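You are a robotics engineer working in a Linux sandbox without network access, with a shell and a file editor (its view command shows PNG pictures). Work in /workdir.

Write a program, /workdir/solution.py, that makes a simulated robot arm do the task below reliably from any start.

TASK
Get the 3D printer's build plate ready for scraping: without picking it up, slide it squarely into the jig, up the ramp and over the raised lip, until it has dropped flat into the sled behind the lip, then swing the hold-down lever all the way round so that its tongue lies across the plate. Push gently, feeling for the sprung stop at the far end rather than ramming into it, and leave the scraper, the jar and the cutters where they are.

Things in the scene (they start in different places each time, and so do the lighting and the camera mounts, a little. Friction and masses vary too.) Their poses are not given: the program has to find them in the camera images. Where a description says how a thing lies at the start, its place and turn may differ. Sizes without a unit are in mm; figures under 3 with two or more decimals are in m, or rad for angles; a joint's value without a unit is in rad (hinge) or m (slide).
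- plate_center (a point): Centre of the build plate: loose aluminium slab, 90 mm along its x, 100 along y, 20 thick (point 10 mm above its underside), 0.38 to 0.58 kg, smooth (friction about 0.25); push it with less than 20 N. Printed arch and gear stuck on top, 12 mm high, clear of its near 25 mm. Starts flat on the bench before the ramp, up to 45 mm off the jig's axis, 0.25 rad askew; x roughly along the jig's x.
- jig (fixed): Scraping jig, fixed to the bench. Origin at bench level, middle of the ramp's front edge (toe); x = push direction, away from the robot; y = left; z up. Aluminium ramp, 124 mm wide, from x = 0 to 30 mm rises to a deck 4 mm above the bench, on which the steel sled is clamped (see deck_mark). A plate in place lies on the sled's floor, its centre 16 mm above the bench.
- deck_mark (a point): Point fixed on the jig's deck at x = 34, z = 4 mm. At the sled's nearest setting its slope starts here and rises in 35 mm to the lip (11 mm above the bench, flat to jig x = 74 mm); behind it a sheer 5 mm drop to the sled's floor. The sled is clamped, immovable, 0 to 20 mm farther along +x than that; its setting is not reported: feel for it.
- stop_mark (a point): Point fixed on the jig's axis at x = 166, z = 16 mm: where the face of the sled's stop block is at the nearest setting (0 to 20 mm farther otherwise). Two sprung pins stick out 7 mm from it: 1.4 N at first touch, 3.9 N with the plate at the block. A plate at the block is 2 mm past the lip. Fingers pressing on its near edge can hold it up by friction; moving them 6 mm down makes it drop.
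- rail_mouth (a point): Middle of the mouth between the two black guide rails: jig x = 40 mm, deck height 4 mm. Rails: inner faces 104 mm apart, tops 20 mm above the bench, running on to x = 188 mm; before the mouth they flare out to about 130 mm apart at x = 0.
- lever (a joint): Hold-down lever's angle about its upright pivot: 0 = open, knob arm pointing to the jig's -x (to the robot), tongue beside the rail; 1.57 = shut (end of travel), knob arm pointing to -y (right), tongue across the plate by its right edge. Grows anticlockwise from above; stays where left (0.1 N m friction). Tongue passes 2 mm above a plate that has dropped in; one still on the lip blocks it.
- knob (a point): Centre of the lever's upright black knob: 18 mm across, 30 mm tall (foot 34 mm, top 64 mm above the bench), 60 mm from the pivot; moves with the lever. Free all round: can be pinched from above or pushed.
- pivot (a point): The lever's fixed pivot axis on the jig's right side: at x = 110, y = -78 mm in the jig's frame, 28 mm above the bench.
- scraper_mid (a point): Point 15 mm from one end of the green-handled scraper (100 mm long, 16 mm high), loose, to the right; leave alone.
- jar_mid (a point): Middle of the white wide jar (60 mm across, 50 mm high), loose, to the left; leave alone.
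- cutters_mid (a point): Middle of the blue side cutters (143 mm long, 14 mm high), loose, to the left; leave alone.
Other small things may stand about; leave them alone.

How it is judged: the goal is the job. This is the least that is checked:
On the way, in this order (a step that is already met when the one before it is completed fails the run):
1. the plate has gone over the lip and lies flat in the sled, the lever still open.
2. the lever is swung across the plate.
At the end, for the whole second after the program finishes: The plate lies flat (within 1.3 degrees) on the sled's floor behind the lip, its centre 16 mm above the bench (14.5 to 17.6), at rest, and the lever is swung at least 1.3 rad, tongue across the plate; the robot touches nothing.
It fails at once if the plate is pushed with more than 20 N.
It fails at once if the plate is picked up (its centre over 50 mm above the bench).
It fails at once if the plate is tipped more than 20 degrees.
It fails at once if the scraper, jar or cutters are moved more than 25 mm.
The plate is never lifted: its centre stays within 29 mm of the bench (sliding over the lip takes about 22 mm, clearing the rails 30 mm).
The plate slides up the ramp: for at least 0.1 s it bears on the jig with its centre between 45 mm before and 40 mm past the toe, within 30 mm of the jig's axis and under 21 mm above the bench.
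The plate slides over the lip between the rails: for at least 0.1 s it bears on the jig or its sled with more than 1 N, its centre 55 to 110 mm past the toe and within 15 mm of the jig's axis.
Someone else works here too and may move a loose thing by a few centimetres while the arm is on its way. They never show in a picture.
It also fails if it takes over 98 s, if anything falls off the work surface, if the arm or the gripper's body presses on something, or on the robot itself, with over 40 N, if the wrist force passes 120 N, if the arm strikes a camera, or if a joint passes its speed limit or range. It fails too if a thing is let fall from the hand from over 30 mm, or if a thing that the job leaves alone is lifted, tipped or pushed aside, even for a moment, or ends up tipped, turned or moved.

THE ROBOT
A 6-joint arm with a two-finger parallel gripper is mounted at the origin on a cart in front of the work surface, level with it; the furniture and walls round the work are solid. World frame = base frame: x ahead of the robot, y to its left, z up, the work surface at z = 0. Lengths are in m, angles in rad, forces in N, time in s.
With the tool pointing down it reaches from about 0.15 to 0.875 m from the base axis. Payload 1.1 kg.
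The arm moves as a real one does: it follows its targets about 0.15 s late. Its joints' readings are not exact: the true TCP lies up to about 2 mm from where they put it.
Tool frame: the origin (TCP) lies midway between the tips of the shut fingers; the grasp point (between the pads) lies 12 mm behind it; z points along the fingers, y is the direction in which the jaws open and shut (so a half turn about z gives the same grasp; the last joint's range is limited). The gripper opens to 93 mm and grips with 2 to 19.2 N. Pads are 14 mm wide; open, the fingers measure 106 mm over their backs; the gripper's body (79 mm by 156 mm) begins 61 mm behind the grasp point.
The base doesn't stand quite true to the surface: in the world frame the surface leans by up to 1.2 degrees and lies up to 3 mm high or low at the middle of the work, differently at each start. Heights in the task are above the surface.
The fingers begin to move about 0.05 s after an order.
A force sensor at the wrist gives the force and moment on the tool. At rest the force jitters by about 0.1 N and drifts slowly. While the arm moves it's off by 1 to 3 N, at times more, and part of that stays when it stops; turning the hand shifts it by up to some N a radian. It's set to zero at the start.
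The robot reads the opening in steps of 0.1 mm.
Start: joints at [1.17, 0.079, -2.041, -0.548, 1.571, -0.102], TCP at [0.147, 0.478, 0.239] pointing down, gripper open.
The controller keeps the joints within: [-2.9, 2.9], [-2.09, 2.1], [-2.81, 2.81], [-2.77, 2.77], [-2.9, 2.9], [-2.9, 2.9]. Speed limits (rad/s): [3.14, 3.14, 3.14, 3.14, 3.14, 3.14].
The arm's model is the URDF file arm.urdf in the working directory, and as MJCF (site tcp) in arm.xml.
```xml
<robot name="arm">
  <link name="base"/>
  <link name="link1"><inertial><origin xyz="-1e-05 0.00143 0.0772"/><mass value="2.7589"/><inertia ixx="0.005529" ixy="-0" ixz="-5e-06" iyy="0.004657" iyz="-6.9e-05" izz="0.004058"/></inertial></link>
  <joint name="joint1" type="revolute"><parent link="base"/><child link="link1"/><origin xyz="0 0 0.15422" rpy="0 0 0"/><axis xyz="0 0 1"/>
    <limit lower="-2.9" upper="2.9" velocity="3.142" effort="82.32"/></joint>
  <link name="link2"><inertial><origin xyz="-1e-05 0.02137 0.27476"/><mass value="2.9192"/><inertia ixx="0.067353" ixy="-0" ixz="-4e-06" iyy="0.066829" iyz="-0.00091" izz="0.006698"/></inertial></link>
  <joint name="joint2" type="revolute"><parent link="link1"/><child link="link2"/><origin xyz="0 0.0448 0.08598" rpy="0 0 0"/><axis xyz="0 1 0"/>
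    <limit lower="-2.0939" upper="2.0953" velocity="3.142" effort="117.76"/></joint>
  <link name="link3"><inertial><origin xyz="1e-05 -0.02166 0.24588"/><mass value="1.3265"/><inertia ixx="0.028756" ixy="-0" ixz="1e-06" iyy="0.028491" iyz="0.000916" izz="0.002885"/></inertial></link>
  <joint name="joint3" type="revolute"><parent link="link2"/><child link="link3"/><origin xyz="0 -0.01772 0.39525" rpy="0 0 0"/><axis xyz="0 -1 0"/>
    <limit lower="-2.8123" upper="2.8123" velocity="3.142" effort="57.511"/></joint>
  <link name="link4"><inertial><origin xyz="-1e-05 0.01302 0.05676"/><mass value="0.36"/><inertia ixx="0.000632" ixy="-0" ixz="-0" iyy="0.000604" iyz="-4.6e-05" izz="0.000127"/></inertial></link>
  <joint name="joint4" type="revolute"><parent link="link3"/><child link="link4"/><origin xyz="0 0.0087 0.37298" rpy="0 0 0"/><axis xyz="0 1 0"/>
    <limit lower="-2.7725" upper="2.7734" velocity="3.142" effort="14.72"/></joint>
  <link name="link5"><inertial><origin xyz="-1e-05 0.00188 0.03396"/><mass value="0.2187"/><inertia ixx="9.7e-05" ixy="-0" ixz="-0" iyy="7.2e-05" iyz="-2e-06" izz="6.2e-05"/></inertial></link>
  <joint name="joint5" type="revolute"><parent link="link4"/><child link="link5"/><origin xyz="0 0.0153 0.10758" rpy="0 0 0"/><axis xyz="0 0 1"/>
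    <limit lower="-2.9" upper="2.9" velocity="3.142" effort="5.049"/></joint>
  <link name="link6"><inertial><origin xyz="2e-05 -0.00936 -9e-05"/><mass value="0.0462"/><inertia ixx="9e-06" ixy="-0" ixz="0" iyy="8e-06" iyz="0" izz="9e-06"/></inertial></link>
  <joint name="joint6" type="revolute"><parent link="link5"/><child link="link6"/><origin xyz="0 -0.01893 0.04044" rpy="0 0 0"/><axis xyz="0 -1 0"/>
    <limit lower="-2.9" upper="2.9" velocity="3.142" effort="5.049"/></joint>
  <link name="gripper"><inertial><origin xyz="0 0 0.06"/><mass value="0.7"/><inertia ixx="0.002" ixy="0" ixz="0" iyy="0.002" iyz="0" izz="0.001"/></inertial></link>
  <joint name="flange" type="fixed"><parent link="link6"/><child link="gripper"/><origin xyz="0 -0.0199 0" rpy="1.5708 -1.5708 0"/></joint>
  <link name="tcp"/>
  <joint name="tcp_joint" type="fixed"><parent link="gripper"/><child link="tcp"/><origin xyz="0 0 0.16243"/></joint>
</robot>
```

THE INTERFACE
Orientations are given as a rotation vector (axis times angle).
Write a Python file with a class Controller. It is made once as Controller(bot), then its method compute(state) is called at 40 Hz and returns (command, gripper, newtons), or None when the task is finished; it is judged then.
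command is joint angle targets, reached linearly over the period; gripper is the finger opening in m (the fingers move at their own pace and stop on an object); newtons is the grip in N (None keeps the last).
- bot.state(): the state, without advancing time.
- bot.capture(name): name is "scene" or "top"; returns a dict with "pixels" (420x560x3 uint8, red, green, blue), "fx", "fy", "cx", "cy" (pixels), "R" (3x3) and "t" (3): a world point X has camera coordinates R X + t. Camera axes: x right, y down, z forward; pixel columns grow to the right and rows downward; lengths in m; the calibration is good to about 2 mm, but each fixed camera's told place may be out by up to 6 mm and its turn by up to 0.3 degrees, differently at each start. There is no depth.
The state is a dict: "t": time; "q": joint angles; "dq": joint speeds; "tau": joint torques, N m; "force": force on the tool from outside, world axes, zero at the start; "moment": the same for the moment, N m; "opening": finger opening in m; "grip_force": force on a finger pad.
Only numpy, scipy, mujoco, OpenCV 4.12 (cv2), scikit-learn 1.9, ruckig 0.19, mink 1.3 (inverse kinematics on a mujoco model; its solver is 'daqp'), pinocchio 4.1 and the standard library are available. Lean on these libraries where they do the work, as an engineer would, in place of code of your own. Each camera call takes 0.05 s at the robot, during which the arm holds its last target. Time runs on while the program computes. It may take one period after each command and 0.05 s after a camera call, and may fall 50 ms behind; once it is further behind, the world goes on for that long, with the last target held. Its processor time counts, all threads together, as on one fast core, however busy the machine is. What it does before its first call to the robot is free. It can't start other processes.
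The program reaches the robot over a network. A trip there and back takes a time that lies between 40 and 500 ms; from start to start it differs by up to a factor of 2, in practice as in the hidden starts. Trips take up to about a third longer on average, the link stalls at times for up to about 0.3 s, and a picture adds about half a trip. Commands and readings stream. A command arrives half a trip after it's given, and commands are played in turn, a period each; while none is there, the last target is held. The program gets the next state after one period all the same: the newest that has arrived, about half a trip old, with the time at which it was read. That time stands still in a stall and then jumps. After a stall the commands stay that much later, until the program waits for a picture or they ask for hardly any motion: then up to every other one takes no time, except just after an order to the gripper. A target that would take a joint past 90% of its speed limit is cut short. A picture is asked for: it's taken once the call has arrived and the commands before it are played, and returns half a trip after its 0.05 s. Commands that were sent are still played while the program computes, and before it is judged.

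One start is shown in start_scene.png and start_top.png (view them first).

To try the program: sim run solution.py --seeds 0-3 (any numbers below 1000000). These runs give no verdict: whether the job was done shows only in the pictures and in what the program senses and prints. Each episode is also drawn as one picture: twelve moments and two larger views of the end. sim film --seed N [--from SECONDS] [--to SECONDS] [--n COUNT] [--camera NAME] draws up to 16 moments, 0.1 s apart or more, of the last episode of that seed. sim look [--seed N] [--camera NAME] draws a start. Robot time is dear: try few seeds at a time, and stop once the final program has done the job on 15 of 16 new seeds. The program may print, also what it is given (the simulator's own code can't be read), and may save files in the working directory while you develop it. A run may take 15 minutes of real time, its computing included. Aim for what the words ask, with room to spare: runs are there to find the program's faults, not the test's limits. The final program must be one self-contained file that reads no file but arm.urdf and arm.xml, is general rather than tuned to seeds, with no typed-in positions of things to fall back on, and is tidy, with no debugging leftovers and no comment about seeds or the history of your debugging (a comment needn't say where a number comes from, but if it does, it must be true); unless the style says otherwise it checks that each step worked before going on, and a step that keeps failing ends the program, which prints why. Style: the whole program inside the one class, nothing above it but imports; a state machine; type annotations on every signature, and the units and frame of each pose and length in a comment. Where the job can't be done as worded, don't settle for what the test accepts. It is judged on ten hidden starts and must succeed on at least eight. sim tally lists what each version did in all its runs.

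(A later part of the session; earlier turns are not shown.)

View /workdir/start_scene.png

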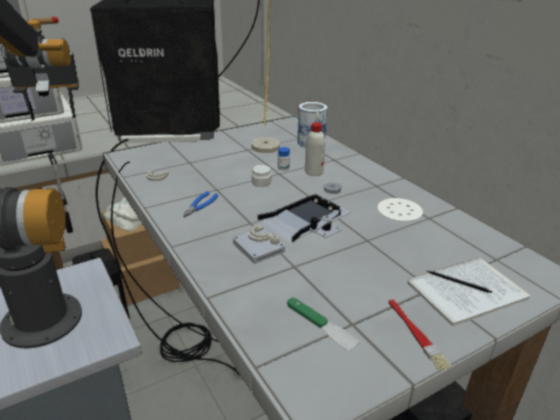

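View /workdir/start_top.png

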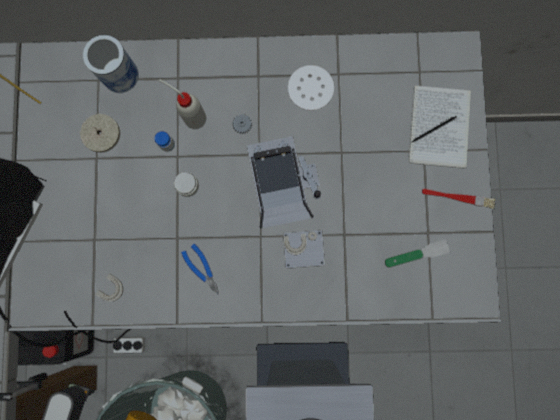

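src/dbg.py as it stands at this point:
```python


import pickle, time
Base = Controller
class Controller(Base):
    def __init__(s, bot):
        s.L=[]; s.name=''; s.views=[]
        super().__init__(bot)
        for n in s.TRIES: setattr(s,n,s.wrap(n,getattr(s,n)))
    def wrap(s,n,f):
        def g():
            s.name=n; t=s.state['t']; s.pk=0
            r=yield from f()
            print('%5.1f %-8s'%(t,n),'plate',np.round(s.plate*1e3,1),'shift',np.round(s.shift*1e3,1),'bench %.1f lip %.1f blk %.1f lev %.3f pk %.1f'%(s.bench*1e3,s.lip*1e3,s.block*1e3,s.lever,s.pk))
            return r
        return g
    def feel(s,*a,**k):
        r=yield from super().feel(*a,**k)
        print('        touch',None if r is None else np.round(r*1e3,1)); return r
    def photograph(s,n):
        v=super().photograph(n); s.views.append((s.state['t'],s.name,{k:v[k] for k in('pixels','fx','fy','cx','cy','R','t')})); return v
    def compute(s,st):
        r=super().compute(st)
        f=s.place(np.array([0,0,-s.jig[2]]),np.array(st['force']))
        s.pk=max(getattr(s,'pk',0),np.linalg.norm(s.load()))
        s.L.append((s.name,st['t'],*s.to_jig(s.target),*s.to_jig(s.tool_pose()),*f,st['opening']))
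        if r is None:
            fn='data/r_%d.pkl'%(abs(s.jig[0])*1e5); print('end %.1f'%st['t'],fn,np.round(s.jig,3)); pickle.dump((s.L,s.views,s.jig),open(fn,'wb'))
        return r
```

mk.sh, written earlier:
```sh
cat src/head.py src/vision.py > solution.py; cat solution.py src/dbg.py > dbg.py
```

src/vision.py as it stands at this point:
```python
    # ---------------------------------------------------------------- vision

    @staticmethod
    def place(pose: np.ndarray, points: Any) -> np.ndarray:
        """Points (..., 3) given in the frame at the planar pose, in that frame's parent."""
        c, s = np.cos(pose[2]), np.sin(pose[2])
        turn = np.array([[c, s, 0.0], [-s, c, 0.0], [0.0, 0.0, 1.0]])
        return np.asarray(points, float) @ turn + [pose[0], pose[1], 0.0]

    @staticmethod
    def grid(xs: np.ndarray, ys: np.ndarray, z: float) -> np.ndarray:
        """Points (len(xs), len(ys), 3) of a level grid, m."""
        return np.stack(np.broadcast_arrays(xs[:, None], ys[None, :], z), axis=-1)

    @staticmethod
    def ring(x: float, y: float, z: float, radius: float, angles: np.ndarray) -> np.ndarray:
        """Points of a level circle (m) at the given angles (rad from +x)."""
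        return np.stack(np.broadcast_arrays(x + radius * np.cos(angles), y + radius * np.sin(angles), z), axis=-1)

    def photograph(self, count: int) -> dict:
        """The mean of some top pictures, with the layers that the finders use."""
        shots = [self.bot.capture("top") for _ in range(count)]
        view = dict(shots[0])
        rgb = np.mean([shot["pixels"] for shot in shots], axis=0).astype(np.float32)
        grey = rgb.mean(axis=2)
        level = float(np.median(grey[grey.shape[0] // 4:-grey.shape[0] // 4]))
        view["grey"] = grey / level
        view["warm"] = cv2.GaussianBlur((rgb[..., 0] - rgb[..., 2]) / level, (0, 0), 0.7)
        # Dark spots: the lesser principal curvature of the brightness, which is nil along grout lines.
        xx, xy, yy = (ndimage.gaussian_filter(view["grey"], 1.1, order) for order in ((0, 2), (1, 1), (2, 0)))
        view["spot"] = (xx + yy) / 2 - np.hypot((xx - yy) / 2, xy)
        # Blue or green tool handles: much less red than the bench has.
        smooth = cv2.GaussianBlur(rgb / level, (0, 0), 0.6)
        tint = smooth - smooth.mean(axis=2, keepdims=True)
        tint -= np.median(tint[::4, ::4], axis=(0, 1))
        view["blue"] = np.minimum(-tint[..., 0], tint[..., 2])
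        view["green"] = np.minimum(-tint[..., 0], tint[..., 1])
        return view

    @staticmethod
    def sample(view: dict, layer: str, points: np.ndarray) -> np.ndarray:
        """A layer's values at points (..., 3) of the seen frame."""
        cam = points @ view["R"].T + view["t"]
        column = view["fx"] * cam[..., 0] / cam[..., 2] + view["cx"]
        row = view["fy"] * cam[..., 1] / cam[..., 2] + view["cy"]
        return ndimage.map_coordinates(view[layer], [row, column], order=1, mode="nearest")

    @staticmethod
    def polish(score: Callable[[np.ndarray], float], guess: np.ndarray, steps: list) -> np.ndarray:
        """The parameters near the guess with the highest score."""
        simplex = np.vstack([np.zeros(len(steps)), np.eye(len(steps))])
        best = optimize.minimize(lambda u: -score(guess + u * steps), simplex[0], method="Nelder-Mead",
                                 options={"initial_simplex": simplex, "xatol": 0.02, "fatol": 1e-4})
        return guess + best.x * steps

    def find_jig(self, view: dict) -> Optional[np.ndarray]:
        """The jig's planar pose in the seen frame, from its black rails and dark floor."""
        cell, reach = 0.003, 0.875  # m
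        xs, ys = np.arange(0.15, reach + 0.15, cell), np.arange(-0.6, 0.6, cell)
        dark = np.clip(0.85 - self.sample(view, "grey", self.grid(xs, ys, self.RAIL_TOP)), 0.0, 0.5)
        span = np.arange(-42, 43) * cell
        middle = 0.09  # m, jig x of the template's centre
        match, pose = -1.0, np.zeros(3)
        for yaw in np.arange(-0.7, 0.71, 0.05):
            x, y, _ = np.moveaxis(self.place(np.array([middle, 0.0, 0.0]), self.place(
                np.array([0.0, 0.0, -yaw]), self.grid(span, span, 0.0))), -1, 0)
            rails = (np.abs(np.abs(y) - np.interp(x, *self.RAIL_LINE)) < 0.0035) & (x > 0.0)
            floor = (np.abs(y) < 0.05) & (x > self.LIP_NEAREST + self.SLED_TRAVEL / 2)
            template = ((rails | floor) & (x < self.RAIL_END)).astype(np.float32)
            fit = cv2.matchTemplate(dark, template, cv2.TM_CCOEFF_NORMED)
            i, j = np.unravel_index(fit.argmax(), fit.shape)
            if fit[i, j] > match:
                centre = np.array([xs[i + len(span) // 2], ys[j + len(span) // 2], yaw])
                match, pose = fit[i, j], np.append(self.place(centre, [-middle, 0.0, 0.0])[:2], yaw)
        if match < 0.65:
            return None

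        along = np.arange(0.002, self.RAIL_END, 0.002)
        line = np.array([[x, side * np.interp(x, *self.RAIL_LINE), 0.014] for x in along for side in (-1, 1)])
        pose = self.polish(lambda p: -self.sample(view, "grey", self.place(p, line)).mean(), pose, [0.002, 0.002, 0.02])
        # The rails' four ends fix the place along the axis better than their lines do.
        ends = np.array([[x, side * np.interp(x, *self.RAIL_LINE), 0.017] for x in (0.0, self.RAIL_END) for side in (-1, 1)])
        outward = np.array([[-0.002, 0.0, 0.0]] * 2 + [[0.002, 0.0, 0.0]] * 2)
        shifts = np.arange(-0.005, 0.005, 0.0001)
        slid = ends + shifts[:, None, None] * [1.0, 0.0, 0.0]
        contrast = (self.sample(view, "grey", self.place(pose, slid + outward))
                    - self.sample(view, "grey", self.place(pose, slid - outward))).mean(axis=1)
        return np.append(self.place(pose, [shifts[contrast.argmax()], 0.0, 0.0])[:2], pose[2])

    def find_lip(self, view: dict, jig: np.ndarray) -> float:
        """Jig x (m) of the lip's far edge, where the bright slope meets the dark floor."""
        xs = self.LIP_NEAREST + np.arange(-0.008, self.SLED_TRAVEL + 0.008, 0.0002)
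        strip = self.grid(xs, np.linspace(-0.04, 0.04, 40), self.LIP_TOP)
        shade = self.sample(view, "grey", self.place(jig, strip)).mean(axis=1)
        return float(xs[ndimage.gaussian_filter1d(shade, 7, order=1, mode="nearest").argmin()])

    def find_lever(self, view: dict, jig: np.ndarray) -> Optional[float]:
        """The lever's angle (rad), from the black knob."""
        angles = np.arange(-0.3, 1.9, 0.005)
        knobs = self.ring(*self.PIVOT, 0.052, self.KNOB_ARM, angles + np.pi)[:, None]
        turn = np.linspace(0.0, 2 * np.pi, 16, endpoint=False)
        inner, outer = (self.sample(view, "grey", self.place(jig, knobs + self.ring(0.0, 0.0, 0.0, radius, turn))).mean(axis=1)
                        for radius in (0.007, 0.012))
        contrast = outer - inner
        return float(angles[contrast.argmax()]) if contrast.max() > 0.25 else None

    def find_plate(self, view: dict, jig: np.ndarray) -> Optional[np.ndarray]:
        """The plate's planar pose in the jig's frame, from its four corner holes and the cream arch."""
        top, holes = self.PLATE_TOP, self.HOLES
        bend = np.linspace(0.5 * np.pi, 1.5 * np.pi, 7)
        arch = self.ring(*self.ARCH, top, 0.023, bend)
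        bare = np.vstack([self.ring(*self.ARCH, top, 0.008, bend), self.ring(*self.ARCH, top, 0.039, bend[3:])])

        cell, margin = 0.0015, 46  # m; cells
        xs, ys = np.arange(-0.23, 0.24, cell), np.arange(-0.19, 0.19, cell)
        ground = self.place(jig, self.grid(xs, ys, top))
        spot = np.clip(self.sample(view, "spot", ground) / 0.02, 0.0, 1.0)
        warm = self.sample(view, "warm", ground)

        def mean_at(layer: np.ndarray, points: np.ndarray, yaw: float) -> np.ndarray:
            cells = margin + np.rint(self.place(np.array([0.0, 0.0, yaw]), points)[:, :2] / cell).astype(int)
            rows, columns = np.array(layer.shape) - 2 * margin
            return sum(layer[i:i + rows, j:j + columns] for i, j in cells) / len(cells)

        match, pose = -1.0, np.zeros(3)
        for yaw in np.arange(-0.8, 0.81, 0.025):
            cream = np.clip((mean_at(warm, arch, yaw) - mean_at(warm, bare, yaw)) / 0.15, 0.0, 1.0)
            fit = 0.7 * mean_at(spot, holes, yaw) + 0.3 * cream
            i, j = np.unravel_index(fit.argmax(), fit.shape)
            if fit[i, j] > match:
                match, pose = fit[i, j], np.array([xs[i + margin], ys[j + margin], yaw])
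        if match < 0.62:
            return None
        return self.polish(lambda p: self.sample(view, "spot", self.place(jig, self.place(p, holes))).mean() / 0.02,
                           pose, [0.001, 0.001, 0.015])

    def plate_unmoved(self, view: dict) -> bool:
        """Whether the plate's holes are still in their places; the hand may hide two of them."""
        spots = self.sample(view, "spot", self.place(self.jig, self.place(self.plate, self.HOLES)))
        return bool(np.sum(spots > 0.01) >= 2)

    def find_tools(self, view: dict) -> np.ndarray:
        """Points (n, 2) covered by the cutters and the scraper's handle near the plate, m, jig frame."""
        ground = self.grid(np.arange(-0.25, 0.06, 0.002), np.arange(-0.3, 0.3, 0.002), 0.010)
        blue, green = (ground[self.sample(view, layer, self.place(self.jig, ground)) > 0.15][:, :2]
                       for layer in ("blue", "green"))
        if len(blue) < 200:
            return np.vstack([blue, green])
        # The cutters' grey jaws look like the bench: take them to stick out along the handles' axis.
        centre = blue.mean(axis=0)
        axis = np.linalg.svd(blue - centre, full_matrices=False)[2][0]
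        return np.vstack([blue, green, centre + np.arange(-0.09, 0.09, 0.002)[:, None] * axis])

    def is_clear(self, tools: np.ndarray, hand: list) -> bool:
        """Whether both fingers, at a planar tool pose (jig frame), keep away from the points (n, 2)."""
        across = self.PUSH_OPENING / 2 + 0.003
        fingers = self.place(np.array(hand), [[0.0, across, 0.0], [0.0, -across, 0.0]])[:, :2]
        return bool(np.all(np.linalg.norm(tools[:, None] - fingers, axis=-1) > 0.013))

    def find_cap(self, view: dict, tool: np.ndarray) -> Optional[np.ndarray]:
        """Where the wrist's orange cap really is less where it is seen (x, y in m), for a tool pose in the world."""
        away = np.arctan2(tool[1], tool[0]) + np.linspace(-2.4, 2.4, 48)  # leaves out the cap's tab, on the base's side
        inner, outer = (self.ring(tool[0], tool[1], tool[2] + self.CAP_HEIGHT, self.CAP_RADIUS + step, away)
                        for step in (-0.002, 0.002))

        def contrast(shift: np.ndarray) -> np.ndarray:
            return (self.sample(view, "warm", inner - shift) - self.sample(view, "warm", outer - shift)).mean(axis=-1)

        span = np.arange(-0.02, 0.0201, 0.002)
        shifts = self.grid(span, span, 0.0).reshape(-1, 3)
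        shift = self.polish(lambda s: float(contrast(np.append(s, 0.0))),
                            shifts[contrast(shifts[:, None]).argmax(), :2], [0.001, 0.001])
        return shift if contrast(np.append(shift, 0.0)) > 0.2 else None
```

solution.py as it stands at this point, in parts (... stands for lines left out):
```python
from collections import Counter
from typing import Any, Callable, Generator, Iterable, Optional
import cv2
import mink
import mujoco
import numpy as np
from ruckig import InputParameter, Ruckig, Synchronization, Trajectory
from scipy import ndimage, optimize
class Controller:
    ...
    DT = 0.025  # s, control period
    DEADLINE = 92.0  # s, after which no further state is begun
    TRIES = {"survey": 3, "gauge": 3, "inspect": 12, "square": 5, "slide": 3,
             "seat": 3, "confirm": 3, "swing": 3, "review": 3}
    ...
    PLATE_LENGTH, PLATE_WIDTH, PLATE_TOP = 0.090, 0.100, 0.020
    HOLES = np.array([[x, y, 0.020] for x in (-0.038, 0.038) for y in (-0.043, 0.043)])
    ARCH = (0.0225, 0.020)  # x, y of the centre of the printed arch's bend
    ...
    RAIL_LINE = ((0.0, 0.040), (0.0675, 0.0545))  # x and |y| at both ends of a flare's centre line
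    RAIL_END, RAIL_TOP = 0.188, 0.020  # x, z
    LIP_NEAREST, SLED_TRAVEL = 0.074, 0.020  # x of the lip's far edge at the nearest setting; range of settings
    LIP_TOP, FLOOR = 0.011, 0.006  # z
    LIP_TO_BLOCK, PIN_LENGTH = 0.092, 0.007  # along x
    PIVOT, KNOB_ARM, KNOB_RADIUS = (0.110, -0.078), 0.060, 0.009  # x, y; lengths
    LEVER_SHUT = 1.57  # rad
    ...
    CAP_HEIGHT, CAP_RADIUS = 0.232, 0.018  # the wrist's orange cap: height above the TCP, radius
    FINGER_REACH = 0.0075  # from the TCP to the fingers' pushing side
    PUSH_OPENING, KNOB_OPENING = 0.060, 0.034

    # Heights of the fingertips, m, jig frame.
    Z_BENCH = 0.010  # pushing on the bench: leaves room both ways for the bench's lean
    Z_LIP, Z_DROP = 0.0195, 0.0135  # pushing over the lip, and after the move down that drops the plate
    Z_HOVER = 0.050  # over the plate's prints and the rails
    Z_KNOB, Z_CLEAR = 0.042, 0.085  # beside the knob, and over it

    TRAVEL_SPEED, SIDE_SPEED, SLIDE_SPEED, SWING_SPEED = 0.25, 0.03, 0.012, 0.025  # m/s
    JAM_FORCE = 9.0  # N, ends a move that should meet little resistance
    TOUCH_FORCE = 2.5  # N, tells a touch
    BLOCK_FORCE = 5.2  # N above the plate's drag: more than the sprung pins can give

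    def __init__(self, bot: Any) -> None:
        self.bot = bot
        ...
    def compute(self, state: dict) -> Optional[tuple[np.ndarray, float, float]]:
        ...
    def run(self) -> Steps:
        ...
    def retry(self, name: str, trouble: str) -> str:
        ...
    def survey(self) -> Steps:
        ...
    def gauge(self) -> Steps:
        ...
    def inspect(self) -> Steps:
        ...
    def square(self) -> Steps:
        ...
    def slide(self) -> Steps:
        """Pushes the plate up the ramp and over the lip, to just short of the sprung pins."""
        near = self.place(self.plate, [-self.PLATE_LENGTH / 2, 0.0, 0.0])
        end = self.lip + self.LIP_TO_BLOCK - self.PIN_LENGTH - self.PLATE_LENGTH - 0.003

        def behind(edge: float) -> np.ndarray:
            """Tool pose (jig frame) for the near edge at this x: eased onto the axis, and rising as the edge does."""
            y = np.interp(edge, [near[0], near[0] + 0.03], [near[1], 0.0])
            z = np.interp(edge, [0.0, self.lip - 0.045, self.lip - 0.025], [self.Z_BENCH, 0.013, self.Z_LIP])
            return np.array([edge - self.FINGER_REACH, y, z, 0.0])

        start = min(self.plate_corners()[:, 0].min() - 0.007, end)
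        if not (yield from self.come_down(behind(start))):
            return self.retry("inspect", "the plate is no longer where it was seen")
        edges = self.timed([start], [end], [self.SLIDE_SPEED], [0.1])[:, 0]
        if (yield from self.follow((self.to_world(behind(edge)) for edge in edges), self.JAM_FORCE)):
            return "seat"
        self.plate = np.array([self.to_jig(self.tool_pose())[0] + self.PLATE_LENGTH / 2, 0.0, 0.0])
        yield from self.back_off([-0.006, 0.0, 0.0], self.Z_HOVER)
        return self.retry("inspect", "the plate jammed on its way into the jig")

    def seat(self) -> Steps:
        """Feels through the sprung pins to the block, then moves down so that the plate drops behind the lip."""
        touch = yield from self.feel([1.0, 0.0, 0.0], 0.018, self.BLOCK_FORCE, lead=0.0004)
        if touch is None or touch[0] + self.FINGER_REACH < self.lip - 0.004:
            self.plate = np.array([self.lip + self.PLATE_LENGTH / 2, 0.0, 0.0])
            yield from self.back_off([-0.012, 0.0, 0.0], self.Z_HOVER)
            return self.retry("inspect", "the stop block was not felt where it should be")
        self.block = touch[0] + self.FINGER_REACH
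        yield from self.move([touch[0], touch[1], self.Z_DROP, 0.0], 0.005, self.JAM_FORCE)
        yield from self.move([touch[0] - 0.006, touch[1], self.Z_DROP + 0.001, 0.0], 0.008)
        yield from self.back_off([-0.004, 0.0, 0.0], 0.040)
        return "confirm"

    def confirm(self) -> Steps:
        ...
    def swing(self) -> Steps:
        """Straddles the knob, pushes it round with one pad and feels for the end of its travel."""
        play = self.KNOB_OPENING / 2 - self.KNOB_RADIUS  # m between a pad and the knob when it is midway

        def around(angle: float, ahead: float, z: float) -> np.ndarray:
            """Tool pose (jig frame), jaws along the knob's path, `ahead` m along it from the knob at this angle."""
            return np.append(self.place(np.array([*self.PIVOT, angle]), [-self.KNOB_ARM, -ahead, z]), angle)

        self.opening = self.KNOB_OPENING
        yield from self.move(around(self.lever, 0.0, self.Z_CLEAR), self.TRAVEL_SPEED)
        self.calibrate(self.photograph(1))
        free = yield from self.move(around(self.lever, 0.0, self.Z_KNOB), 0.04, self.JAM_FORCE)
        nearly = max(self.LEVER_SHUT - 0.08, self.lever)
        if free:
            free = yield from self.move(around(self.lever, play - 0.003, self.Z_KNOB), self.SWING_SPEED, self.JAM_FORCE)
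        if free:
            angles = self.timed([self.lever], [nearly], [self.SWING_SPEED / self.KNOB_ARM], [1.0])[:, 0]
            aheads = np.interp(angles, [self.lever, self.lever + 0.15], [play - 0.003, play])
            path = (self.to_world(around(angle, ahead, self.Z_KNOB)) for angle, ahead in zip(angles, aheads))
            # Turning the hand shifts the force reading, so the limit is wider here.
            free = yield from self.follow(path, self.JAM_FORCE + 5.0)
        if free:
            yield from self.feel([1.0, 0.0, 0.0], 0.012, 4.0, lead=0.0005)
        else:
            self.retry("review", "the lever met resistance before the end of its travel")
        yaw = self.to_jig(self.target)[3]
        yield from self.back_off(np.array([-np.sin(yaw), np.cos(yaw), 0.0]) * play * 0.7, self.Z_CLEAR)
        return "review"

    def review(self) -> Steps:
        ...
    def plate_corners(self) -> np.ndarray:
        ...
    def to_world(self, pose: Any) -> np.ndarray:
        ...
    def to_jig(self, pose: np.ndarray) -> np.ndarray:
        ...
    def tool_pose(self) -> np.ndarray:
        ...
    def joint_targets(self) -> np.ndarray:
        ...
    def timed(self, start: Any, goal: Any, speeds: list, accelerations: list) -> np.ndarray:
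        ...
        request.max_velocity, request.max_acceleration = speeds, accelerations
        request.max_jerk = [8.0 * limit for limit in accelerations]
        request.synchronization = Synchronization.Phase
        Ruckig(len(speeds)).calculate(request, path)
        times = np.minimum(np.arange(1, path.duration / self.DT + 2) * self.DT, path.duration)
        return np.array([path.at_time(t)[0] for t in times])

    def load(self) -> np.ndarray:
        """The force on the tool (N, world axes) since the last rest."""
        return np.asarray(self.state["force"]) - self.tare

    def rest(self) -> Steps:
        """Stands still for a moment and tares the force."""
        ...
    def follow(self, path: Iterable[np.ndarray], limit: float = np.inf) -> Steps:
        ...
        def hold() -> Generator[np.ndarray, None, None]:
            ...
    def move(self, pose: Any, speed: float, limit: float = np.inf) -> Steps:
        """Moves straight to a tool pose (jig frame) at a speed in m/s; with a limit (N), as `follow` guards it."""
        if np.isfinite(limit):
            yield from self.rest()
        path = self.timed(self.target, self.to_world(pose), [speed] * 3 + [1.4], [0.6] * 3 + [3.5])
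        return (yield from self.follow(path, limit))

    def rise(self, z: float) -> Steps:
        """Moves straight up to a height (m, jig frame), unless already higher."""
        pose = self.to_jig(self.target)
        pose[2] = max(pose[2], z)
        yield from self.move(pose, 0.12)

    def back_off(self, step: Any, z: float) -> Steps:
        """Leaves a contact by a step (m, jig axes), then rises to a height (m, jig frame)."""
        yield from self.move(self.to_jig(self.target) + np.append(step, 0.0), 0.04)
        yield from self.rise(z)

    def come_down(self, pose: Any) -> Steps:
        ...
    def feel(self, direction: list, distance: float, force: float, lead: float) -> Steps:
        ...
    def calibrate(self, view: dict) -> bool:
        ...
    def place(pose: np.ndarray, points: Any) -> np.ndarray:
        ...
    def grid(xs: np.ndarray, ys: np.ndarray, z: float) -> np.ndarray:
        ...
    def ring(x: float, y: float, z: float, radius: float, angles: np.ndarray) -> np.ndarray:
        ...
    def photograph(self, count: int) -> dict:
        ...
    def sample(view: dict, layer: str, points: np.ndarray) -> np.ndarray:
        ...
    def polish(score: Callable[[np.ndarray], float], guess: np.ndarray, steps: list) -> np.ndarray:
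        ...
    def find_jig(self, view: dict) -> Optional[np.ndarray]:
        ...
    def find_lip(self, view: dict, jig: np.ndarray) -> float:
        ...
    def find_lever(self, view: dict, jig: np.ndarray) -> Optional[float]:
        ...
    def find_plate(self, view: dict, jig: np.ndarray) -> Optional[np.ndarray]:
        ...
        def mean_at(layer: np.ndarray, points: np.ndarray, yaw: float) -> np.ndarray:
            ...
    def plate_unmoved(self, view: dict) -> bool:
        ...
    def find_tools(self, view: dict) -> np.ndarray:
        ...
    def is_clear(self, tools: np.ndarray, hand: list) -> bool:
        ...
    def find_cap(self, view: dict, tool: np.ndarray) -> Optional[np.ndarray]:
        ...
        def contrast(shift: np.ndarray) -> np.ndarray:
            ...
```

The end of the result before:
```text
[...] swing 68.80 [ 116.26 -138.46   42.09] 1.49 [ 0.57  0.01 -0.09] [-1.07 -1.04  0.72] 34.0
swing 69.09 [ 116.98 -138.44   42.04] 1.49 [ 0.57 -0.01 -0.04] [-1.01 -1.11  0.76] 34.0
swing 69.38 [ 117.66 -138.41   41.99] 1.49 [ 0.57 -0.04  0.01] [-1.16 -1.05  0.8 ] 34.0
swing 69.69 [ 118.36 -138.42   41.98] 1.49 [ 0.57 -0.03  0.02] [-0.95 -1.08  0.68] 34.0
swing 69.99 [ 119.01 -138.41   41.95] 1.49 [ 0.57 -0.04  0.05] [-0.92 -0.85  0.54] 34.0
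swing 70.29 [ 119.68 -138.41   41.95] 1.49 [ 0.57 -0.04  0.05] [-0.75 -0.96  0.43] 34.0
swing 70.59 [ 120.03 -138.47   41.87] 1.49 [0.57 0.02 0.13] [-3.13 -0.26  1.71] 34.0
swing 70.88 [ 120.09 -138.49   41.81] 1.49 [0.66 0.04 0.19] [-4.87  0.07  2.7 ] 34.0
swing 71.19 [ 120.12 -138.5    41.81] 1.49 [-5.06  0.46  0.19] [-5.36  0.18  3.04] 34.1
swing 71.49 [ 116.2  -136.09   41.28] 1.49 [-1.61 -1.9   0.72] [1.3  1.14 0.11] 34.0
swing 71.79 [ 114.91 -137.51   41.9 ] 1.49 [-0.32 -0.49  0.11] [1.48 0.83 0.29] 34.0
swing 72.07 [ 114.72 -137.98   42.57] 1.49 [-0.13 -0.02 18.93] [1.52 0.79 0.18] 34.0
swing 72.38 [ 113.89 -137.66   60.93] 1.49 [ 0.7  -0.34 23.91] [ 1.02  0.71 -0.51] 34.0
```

```bash
cd /workdir; python - <<'E'
s=open('src/head.py').read()
def rep(a,b):
    global s
    assert s.count(a)==1,a
    s=s.replace(a,b)
rep('''        yield from self.move([touch[0], touch[1], self.Z_DROP, 0.0], 0.005, self.JAM_FORCE)
        yield from self.move([touch[0] - 0.006, touch[1], self.Z_DROP + 0.001, 0.0], 0.008)
        yield from self.back_off([-0.004, 0.0, 0.0], 0.040)
''','''        # Ease off until only the pins bear: against the solid block, friction would wedge the fingers.
        yield from self.move([touch[0] - 0.0007, touch[1], self.Z_LIP, 0.0], 0.005)
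        yield from self.move([touch[0] - 0.0009, touch[1], self.Z_DROP, 0.0], 0.005, 6.0)
        yield from self.move([touch[0] - 0.008, touch[1], self.Z_DROP + 0.001, 0.0], 0.008)
        yield from self.rise(0.040)
''')
rep("0.25, 0.03, 0.012, 0.025","0.25, 0.035, 0.017, 0.03")
rep("self.PLATE_LENGTH - 0.003\n","self.PLATE_LENGTH - 0.002\n")
rep("self.LEVER_SHUT - 0.08,","self.LEVER_SHUT - 0.07,")
rep('''        pose[2] = max(pose[2], z)
        yield from self.move(pose, 0.12)
''','''        pose[2] = max(pose[2], z)
        for self.target in self.line(pose, 0.12):
            yield
''')
rep('''        yield from self.move(self.to_jig(self.target) + np.append(step, 0.0), 0.04)
''','''        for self.target in self.line(self.to_jig(self.target) + np.append(step, 0.0), 0.04):
            yield
''')
rep('''        path = self.timed(self.target, self.to_world(pose), [speed] * 3 + [1.4], [0.6] * 3 + [3.5])
        return (yield from self.follow(path, limit))
''','''        return (yield from self.follow(self.line(pose, speed), limit))
''')
rep('''    def load(self)''','''    def line(self, pose: Any, speed: float) -> np.ndarray:
        """Tool poses (world frame) straight from the commanded one to a tool pose (jig frame), at a speed in m/s."""
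        return self.timed(self.target, self.to_world(pose), [speed] * 3 + [1.6], [0.6] * 3 + [4.0])

    def load(self)''')
open('src/head.py','w').write(s)
s=open('src/vision.py').read()
rep("match < 0.62","match < 0.72")
open('src/vision.py','w').write(s)
E
sh mk.sh; sim run dbg.py --seeds 1-6
```

```text
seed 1: ran (68.75 s, 0.08 s of it while the program computed)
  peaks (forces smoothed over 0.04 s; joint_speed as a share of its limit): {'wrist_N': 7.34, 'joint_speed': 0.53}
  printed:
      0.0 survey   plate [0. 0. 0.] shift [0. 0.] bench 0.0 lip 85.8 blk 0.0 lev 0.005 pk 0.0
            touch [81.8 -0.   7.9 -0. ]
      0.0 gauge    plate [-90.   0.   0.] shift [ 3.  -6.8] bench -3.1 lip 85.8 blk 0.0 lev 0.005 pk 7.5
      9.5 inspect  plate [-79.5  -8.2 -39.9] shift [ 4.2 -6.8] bench -3.1 lip 85.8 blk 0.0 lev 0.005 pk 1.6
     11.4 square   plate [-81.4  -0.    0. ] shift [ 4.2 -6.8] bench -3.1 lip 85.8 blk 0.0 lev 0.005 pk 5.3
     17.3 inspect  plate [-81.2  -1.   -3.7] shift [ 4. -7.] bench -3.1 lip 85.8 blk 0.0 lev 0.005 pk 5.2
     19.2 slide    plate [-81.2  -1.   -3.7] shift [ 4. -7.] bench -3.1 lip 85.8 blk 0.0 lev 0.005 pk 5.9
            touch [81.2  0.  19.5  0. ]
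     35.0 seat     plate [-81.2  -1.   -3.7] shift [ 4. -7.] bench -3.1 lip 85.8 blk 88.7 lev 0.005 pk 5.9
            touch [96.7 -0.  26.   0. ]
     47.0 confirm  plate [-81.2  -1.   -3.7] shift [ 4. -7.] bench -3.1 lip 85.8 blk 88.7 lev 0.005 pk 4.0
            touch [ 120.3 -138.4   42.  1500. ]
     52.7 swing    plate [-81.2  -1.   -3.7] shift [ 3.8 -6.7] bench -3.1 lip 85.8 blk 88.7 lev 0.005 pk 6.0
     65.5 review   plate [-81.2  -1.   -3.7] shift [ 3.8 -6.7] bench -3.1 lip 85.8 blk 88.7 lev 1.590 pk 3.6
    Done: the plate lies in the sled and the lever is at 1.59 rad.
    end 67.3 data/r_55573.pkl [ 0.556 -0.003  0.196]
seed 2: ran (85.42 s, 0.07 s of it while the program computed)
  peaks (forces smoothed over 0.04 s; joint_speed as a share of its limit): {'wrist_N': 11.17, 'joint_speed': 0.58}
  printed:
      0.0 survey   plate [0. 0. 0.] shift [0. 0.] bench 0.0 lip 80.4 blk 0.0 lev 0.200 pk 0.0
            touch [76.4  0.   9.2 -0. ]
      0.0 gauge    plate [-90.   0.   0.] shift [-6.4 -1.4] bench -1.8 lip 80.4 blk 0.0 lev 0.200 pk 7.8
      9.4 inspect  plate [ -76.8   21.3 -222.9] shift [-3.4 -2. ] bench -1.8 lip 80.4 blk 0.0 lev 0.200 pk 1.2
     11.3 square   plate [-65.7   0.    0. ] shift [-3.4 -2. ] bench -1.8 lip 80.4 blk 0.0 lev 0.200 pk 2.9
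     18.0 inspect  plate [-70.2  -1.3 -86.6] shift [-4.  -1.6] bench -1.8 lip 80.4 blk 0.0 lev 0.200 pk 2.4
     20.0 square   plate [-74.5   5.4   0. ] shift [-4.  -1.6] bench -1.8 lip 80.4 blk 0.0 lev 0.200 pk 3.2
     26.1 inspect  plate [-72.4   4.7  -9.2] shift [-3.8 -2. ] bench -1.8 lip 80.4 blk 0.0 lev 0.200 pk 2.6
     28.1 square   plate [-71.9   0.    0. ] shift [-3.8 -2. ] bench -1.8 lip 80.4 blk 0.0 lev 0.200 pk 3.3
     34.3 inspect  plate [-72.2   0.9  -1.8] shift [-4.  -1.9] bench -1.8 lip 80.4 blk 0.0 lev 0.200 pk 2.1
     36.2 slide    plate [-72.2   0.9  -1.8] shift [-4.  -1.9] bench -1.8 lip 80.4 blk 0.0 lev 0.200 pk 3.4
            touch [73.8 -0.  19.5  0. ]
     51.4 seat     plate [-72.2   0.9  -1.8] shift [-4.  -1.9] bench -1.8 lip 80.4 blk 81.3 lev 0.200 pk 8.0
            touch [89.3 -0.  26.3  0. ]
     64.1 confirm  plate [-72.2   0.9  -1.8] shift [-4.  -1.9] bench -1.8 lip 80.4 blk 81.3 lev 0.200 pk 7.5
            touch [ 118.4 -138.4   42.  1500. ]
     70.5 swing    plate [-72.2   0.9  -1.8] shift [-4.8 -1.1] bench -1.8 lip 80.4 blk 81.3 lev 0.200 pk 7.2
     82.0 review   plate [-72.2   0.9  -1.8] shift [-4.8 -1.1] bench -1.8 lip 80.4 blk 81.3 lev 1.570 pk 3.2
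    Done: the plate lies in the sled and the lever is at 1.57 rad.
    end 83.8 data/r_55805.pkl [ 0.558  0.064 -0.18 ]
seed 3: ran (78.02 s, 0.07 s of it while the program computed)
  peaks (forces smoothed over 0.04 s; joint_speed as a share of its limit): {'wrist_N': 11.78, 'joint_speed': 0.56}
  printed:
      0.0 survey   plate [0. 0. 0.] shift [0. 0.] bench 0.0 lip 89.8 blk 0.0 lev 0.035 pk 0.0
            touch [85.8  0.   8.3  0. ]
      0.0 gauge    plate [-90.   0.   0.] shift [-2.3  3.4] bench -2.7 lip 89.8 blk 0.0 lev 0.035 pk 8.2
      9.8 inspect  plate [ -83.6   -6.2 -162.8] shift [0.5 3.8] bench -2.7 lip 89.8 blk 0.0 lev 0.035 pk 1.5
     11.7 square   plate [-91.7   6.7   0. ] shift [0.5 3.8] bench -2.7 lip 89.8 blk 0.0 lev 0.035 pk 1.9
     18.4 inspect  plate [-86.8   6.8 -77.6] shift [0.2 3.6] bench -2.7 lip 89.8 blk 0.0 lev 0.035 pk 2.8
     20.2 square   plate [-82.9   0.    0. ] shift [0.2 3.6] bench -2.7 lip 89.8 blk 0.0 lev 0.035 pk 2.7
     26.4 inspect  plate [-85.   -0.9 -11.1] shift [0.2 4.1] bench -2.7 lip 89.8 blk 0.0 lev 0.035 pk 3.1
     28.2 slide    plate [-85.   -0.9 -11.1] shift [0.2 4.1] bench -2.7 lip 89.8 blk 0.0 lev 0.035 pk 2.7
            touch [83.9  0.  19.5  0. ]
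     44.8 seat     plate [-85.   -0.9 -11.1] shift [0.2 4.1] bench -2.7 lip 89.8 blk 91.4 lev 0.035 pk 6.9
            touch [99.4 -0.  26.5  0. ]
     56.1 confirm  plate [-85.   -0.9 -11.1] shift [0.2 4.1] bench -2.7 lip 89.8 blk 91.4 lev 0.035 pk 6.8
            touch [ 118.7 -138.4   42.  1500. ]
     62.0 swing    plate [-85.   -0.9 -11.1] shift [-1.1  3.6] bench -2.7 lip 89.8 blk 91.4 lev 0.035 pk 6.1
     74.6 review   plate [-85.   -0.9 -11.1] shift [-1.1  3.6] bench -2.7 lip 89.8 blk 91.4 lev 1.565 pk 3.6
    Done: the plate lies in the sled and the lever is at 1.57 rad.
    end 76.5 data/r_54583.pkl [0.546 0.069 0.038]
seed 4: ran (79.58 s, 0.07 s of it while the program computed)
  peaks (forces smoothed over 0.04 s; joint_speed as a share of its limit): {'wrist_N': 8.55, 'joint_speed': 0.59}
  printed:
      0.0 survey   plate [0. 0. 0.] shift [0. 0.] bench 0.0 lip 92.6 blk 0.0 lev 0.155 pk 0.0
            touch [88.6 -0.  11.8  0. ]
      0.0 gauge    plate [-90.   0.   0.] shift [ 3.8 -3.9] bench 0.8 lip 92.6 blk 0.0 lev 0.155 pk 8.6
      8.9 inspect  plate [ -75.2  -11.1 -168.1] shift [ 3.9 -5.3] bench 0.8 lip 92.6 blk 0.0 lev 0.155 pk 1.5
     10.9 square   plate [-83.5   2.3   0. ] shift [ 3.9 -5.3] bench 0.8 lip 92.6 blk 0.0 lev 0.155 pk 4.3
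     17.5 inspect  plate [-80.4   2.8 -62.6] shift [ 3.7 -5.5] bench 0.8 lip 92.6 blk 0.0 lev 0.155 pk 4.0
     19.4 square   plate [-77.2  -2.    0. ] shift [ 3.7 -5.5] bench 0.8 lip 92.6 blk 0.0 lev 0.155 pk 5.5
     25.4 inspect  plate [-79.   -2.2  -9.9] shift [ 3.8 -4.6] bench 0.8 lip 92.6 blk 0.0 lev 0.155 pk 4.0
     27.3 slide    plate [-79.   -2.2  -9.9] shift [ 3.8 -4.6] bench 0.8 lip 92.6 blk 0.0 lev 0.155 pk 4.4
            touch [87.8  0.  19.5  0. ]
     43.7 seat     plate [-79.   -2.2  -9.9] shift [ 3.8 -4.6] bench 0.8 lip 92.6 blk 95.3 lev 0.155 pk 7.5
            touch [103.3   0.   26.2   0. ]
     57.5 confirm  plate [-79.   -2.2  -9.9] shift [ 3.8 -4.6] bench 0.8 lip 92.6 blk 95.3 lev 0.155 pk 7.2
            touch [ 119.5 -138.4   42.  1500. ]
     64.3 swing    plate [-79.   -2.2  -9.9] shift [ 5.  -4.6] bench 0.8 lip 92.6 blk 95.3 lev 0.155 pk 8.1
     76.1 review   plate [-79.   -2.2  -9.9] shift [ 5.  -4.6] bench 0.8 lip 92.6 blk 95.3 lev 1.580 pk 4.0
    Done: the plate lies in the sled and the lever is at 1.58 rad.
    end 78.0 data/r_51637.pkl [ 0.516  0.051 -0.188]
seed 5: ran (74.24 s, 0.06 s of it while the program computed)
  peaks (forces smoothed over 0.04 s; joint_speed as a share of its limit): {'wrist_N': 8.22, 'joint_speed': 0.6}
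  printed:
      0.0 survey   plate [0. 0. 0.] shift [0. 0.] bench 0.0 lip 75.8 blk 0.0 lev 0.310 pk 0.0
            touch [71.8 -0.  10.8 -0. ]
      0.0 gauge    plate [-90.   0.   0.] shift [-0.8 -0.4] bench -0.2 lip 75.8 blk 0.0 lev 0.310 pk 8.0
      8.7 inspect  plate [ -83.8   -9.9 -239.6] shift [ 0.2 -1.2] bench -0.2 lip 75.8 blk 0.0 lev 0.310 pk 1.5
     10.7 square   plate [-95.6   9.6   0. ] shift [ 0.2 -1.2] bench -0.2 lip 75.8 blk 0.0 lev 0.310 pk 3.2
     17.3 inspect  plate [-89.    9.6 -63.9] shift [-0.  -1.5] bench -0.2 lip 75.8 blk 0.0 lev 0.310 pk 3.5
     19.2 square   plate [-85.8   0.    0. ] shift [-0.  -1.5] bench -0.2 lip 75.8 blk 0.0 lev 0.310 pk 4.9
     25.1 inspect  plate [-88.1  -0.  -14.3] shift [-0.1 -1. ] bench -0.2 lip 75.8 blk 0.0 lev 0.310 pk 3.4
     26.9 slide    plate [-88.1  -0.  -14.3] shift [-0.1 -1. ] bench -0.2 lip 75.8 blk 0.0 lev 0.310 pk 3.5
            touch [70.1 -0.  19.5  0. ]
     42.8 seat     plate [-88.1  -0.  -14.3] shift [-0.1 -1. ] bench -0.2 lip 75.8 blk 77.6 lev 0.310 pk 7.5
            touch [85.6  0.  26.3  0. ]
     54.0 confirm  plate [-88.1  -0.  -14.3] shift [-0.1 -1. ] bench -0.2 lip 75.8 blk 77.6 lev 0.310 pk 7.3
            touch [ 118.2 -138.4   42.  1500. ]
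     60.6 swing    plate [-88.1  -0.  -14.3] shift [ 0.4 -0.6] bench -0.2 lip 75.8 blk 77.6 lev 0.310 pk 8.0
     71.0 review   plate [-88.1  -0.  -14.3] shift [ 0.4 -0.6] bench -0.2 lip 75.8 blk 77.6 lev 1.565 pk 5.1
    Done: the plate lies in the sled and the lever is at 1.57 rad.
    end 72.8 data/r_51668.pkl [ 0.517  0.172 -0.096]
seed 6: ran (66.85 s, 0.06 s of it while the program computed)
  peaks (forces smoothed over 0.04 s; joint_speed as a share of its limit): {'wrist_N': 7.77, 'joint_speed': 0.55}
  printed:
      0.0 survey   plate [0. 0. 0.] shift [0. 0.] bench 0.0 lip 88.4 blk 0.0 lev 0.040 pk 0.0
            touch [84.4  0.  12.2  0. ]
      0.0 gauge    plate [-90.   0.   0.] shift [ 0.8 -0.2] bench 1.2 lip 88.4 blk 0.0 lev 0.040 pk 7.1
      9.0 inspect  plate [-71.7  12.4 -82.9] shift [2.3 1. ] bench 1.2 lip 88.4 blk 0.0 lev 0.040 pk 1.2
     10.9 square   plate [-67.5   0.    0. ] shift [2.3 1. ] bench 1.2 lip 88.4 blk 0.0 lev 0.040 pk 4.6
     17.1 inspect  plate [-67.7   0.2   1.7] shift [1.9 1. ] bench 1.2 lip 88.4 blk 0.0 lev 0.040 pk 4.5
     19.1 slide    plate [-67.7   0.2   1.7] shift [1.9 1. ] bench 1.2 lip 88.4 blk 0.0 lev 0.040 pk 5.0
            touch [81.8  0.  19.5  0. ]
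     34.3 seat     plate [-67.7   0.2   1.7] shift [1.9 1. ] bench 1.2 lip 88.4 blk 89.3 lev 0.040 pk 5.6
            touch [97.3  0.  25.9  0. ]
     45.5 confirm  plate [-67.7   0.2   1.7] shift [1.9 1. ] bench 1.2 lip 88.4 blk 89.3 lev 0.040 pk 4.6
            touch [ 117.8 -138.4   42.  1500. ]
     52.1 swing    plate [-67.7   0.2   1.7] shift [ 1.3 -0. ] bench 1.2 lip 88.4 blk 89.3 lev 0.040 pk 7.3
     63.5 review   plate [-67.7   0.2   1.7] shift [ 1.3 -0. ] bench 1.2 lip 88.4 blk 89.3 lev 1.585 pk 5.4
    Done: the plate lies in the sled and the lever is at 1.59 rad.
    end 65.4 data/r_47628.pkl [ 0.476  0.108 -0.051]
seed 1 drawn, picture: /workdir/pics/film_19_1.png
seed 2 drawn, picture: /workdir/pics/film_19_2.png
seed 3 drawn, picture: /workdir/pics/film_19_3.png
seed 4 drawn, picture: /workdir/pics/film_19_4.png
seed 5 drawn, picture: /workdir/pics/film_19_5.png
seed 6 drawn, picture: /workdir/pics/film_19_6.png
6 run
```

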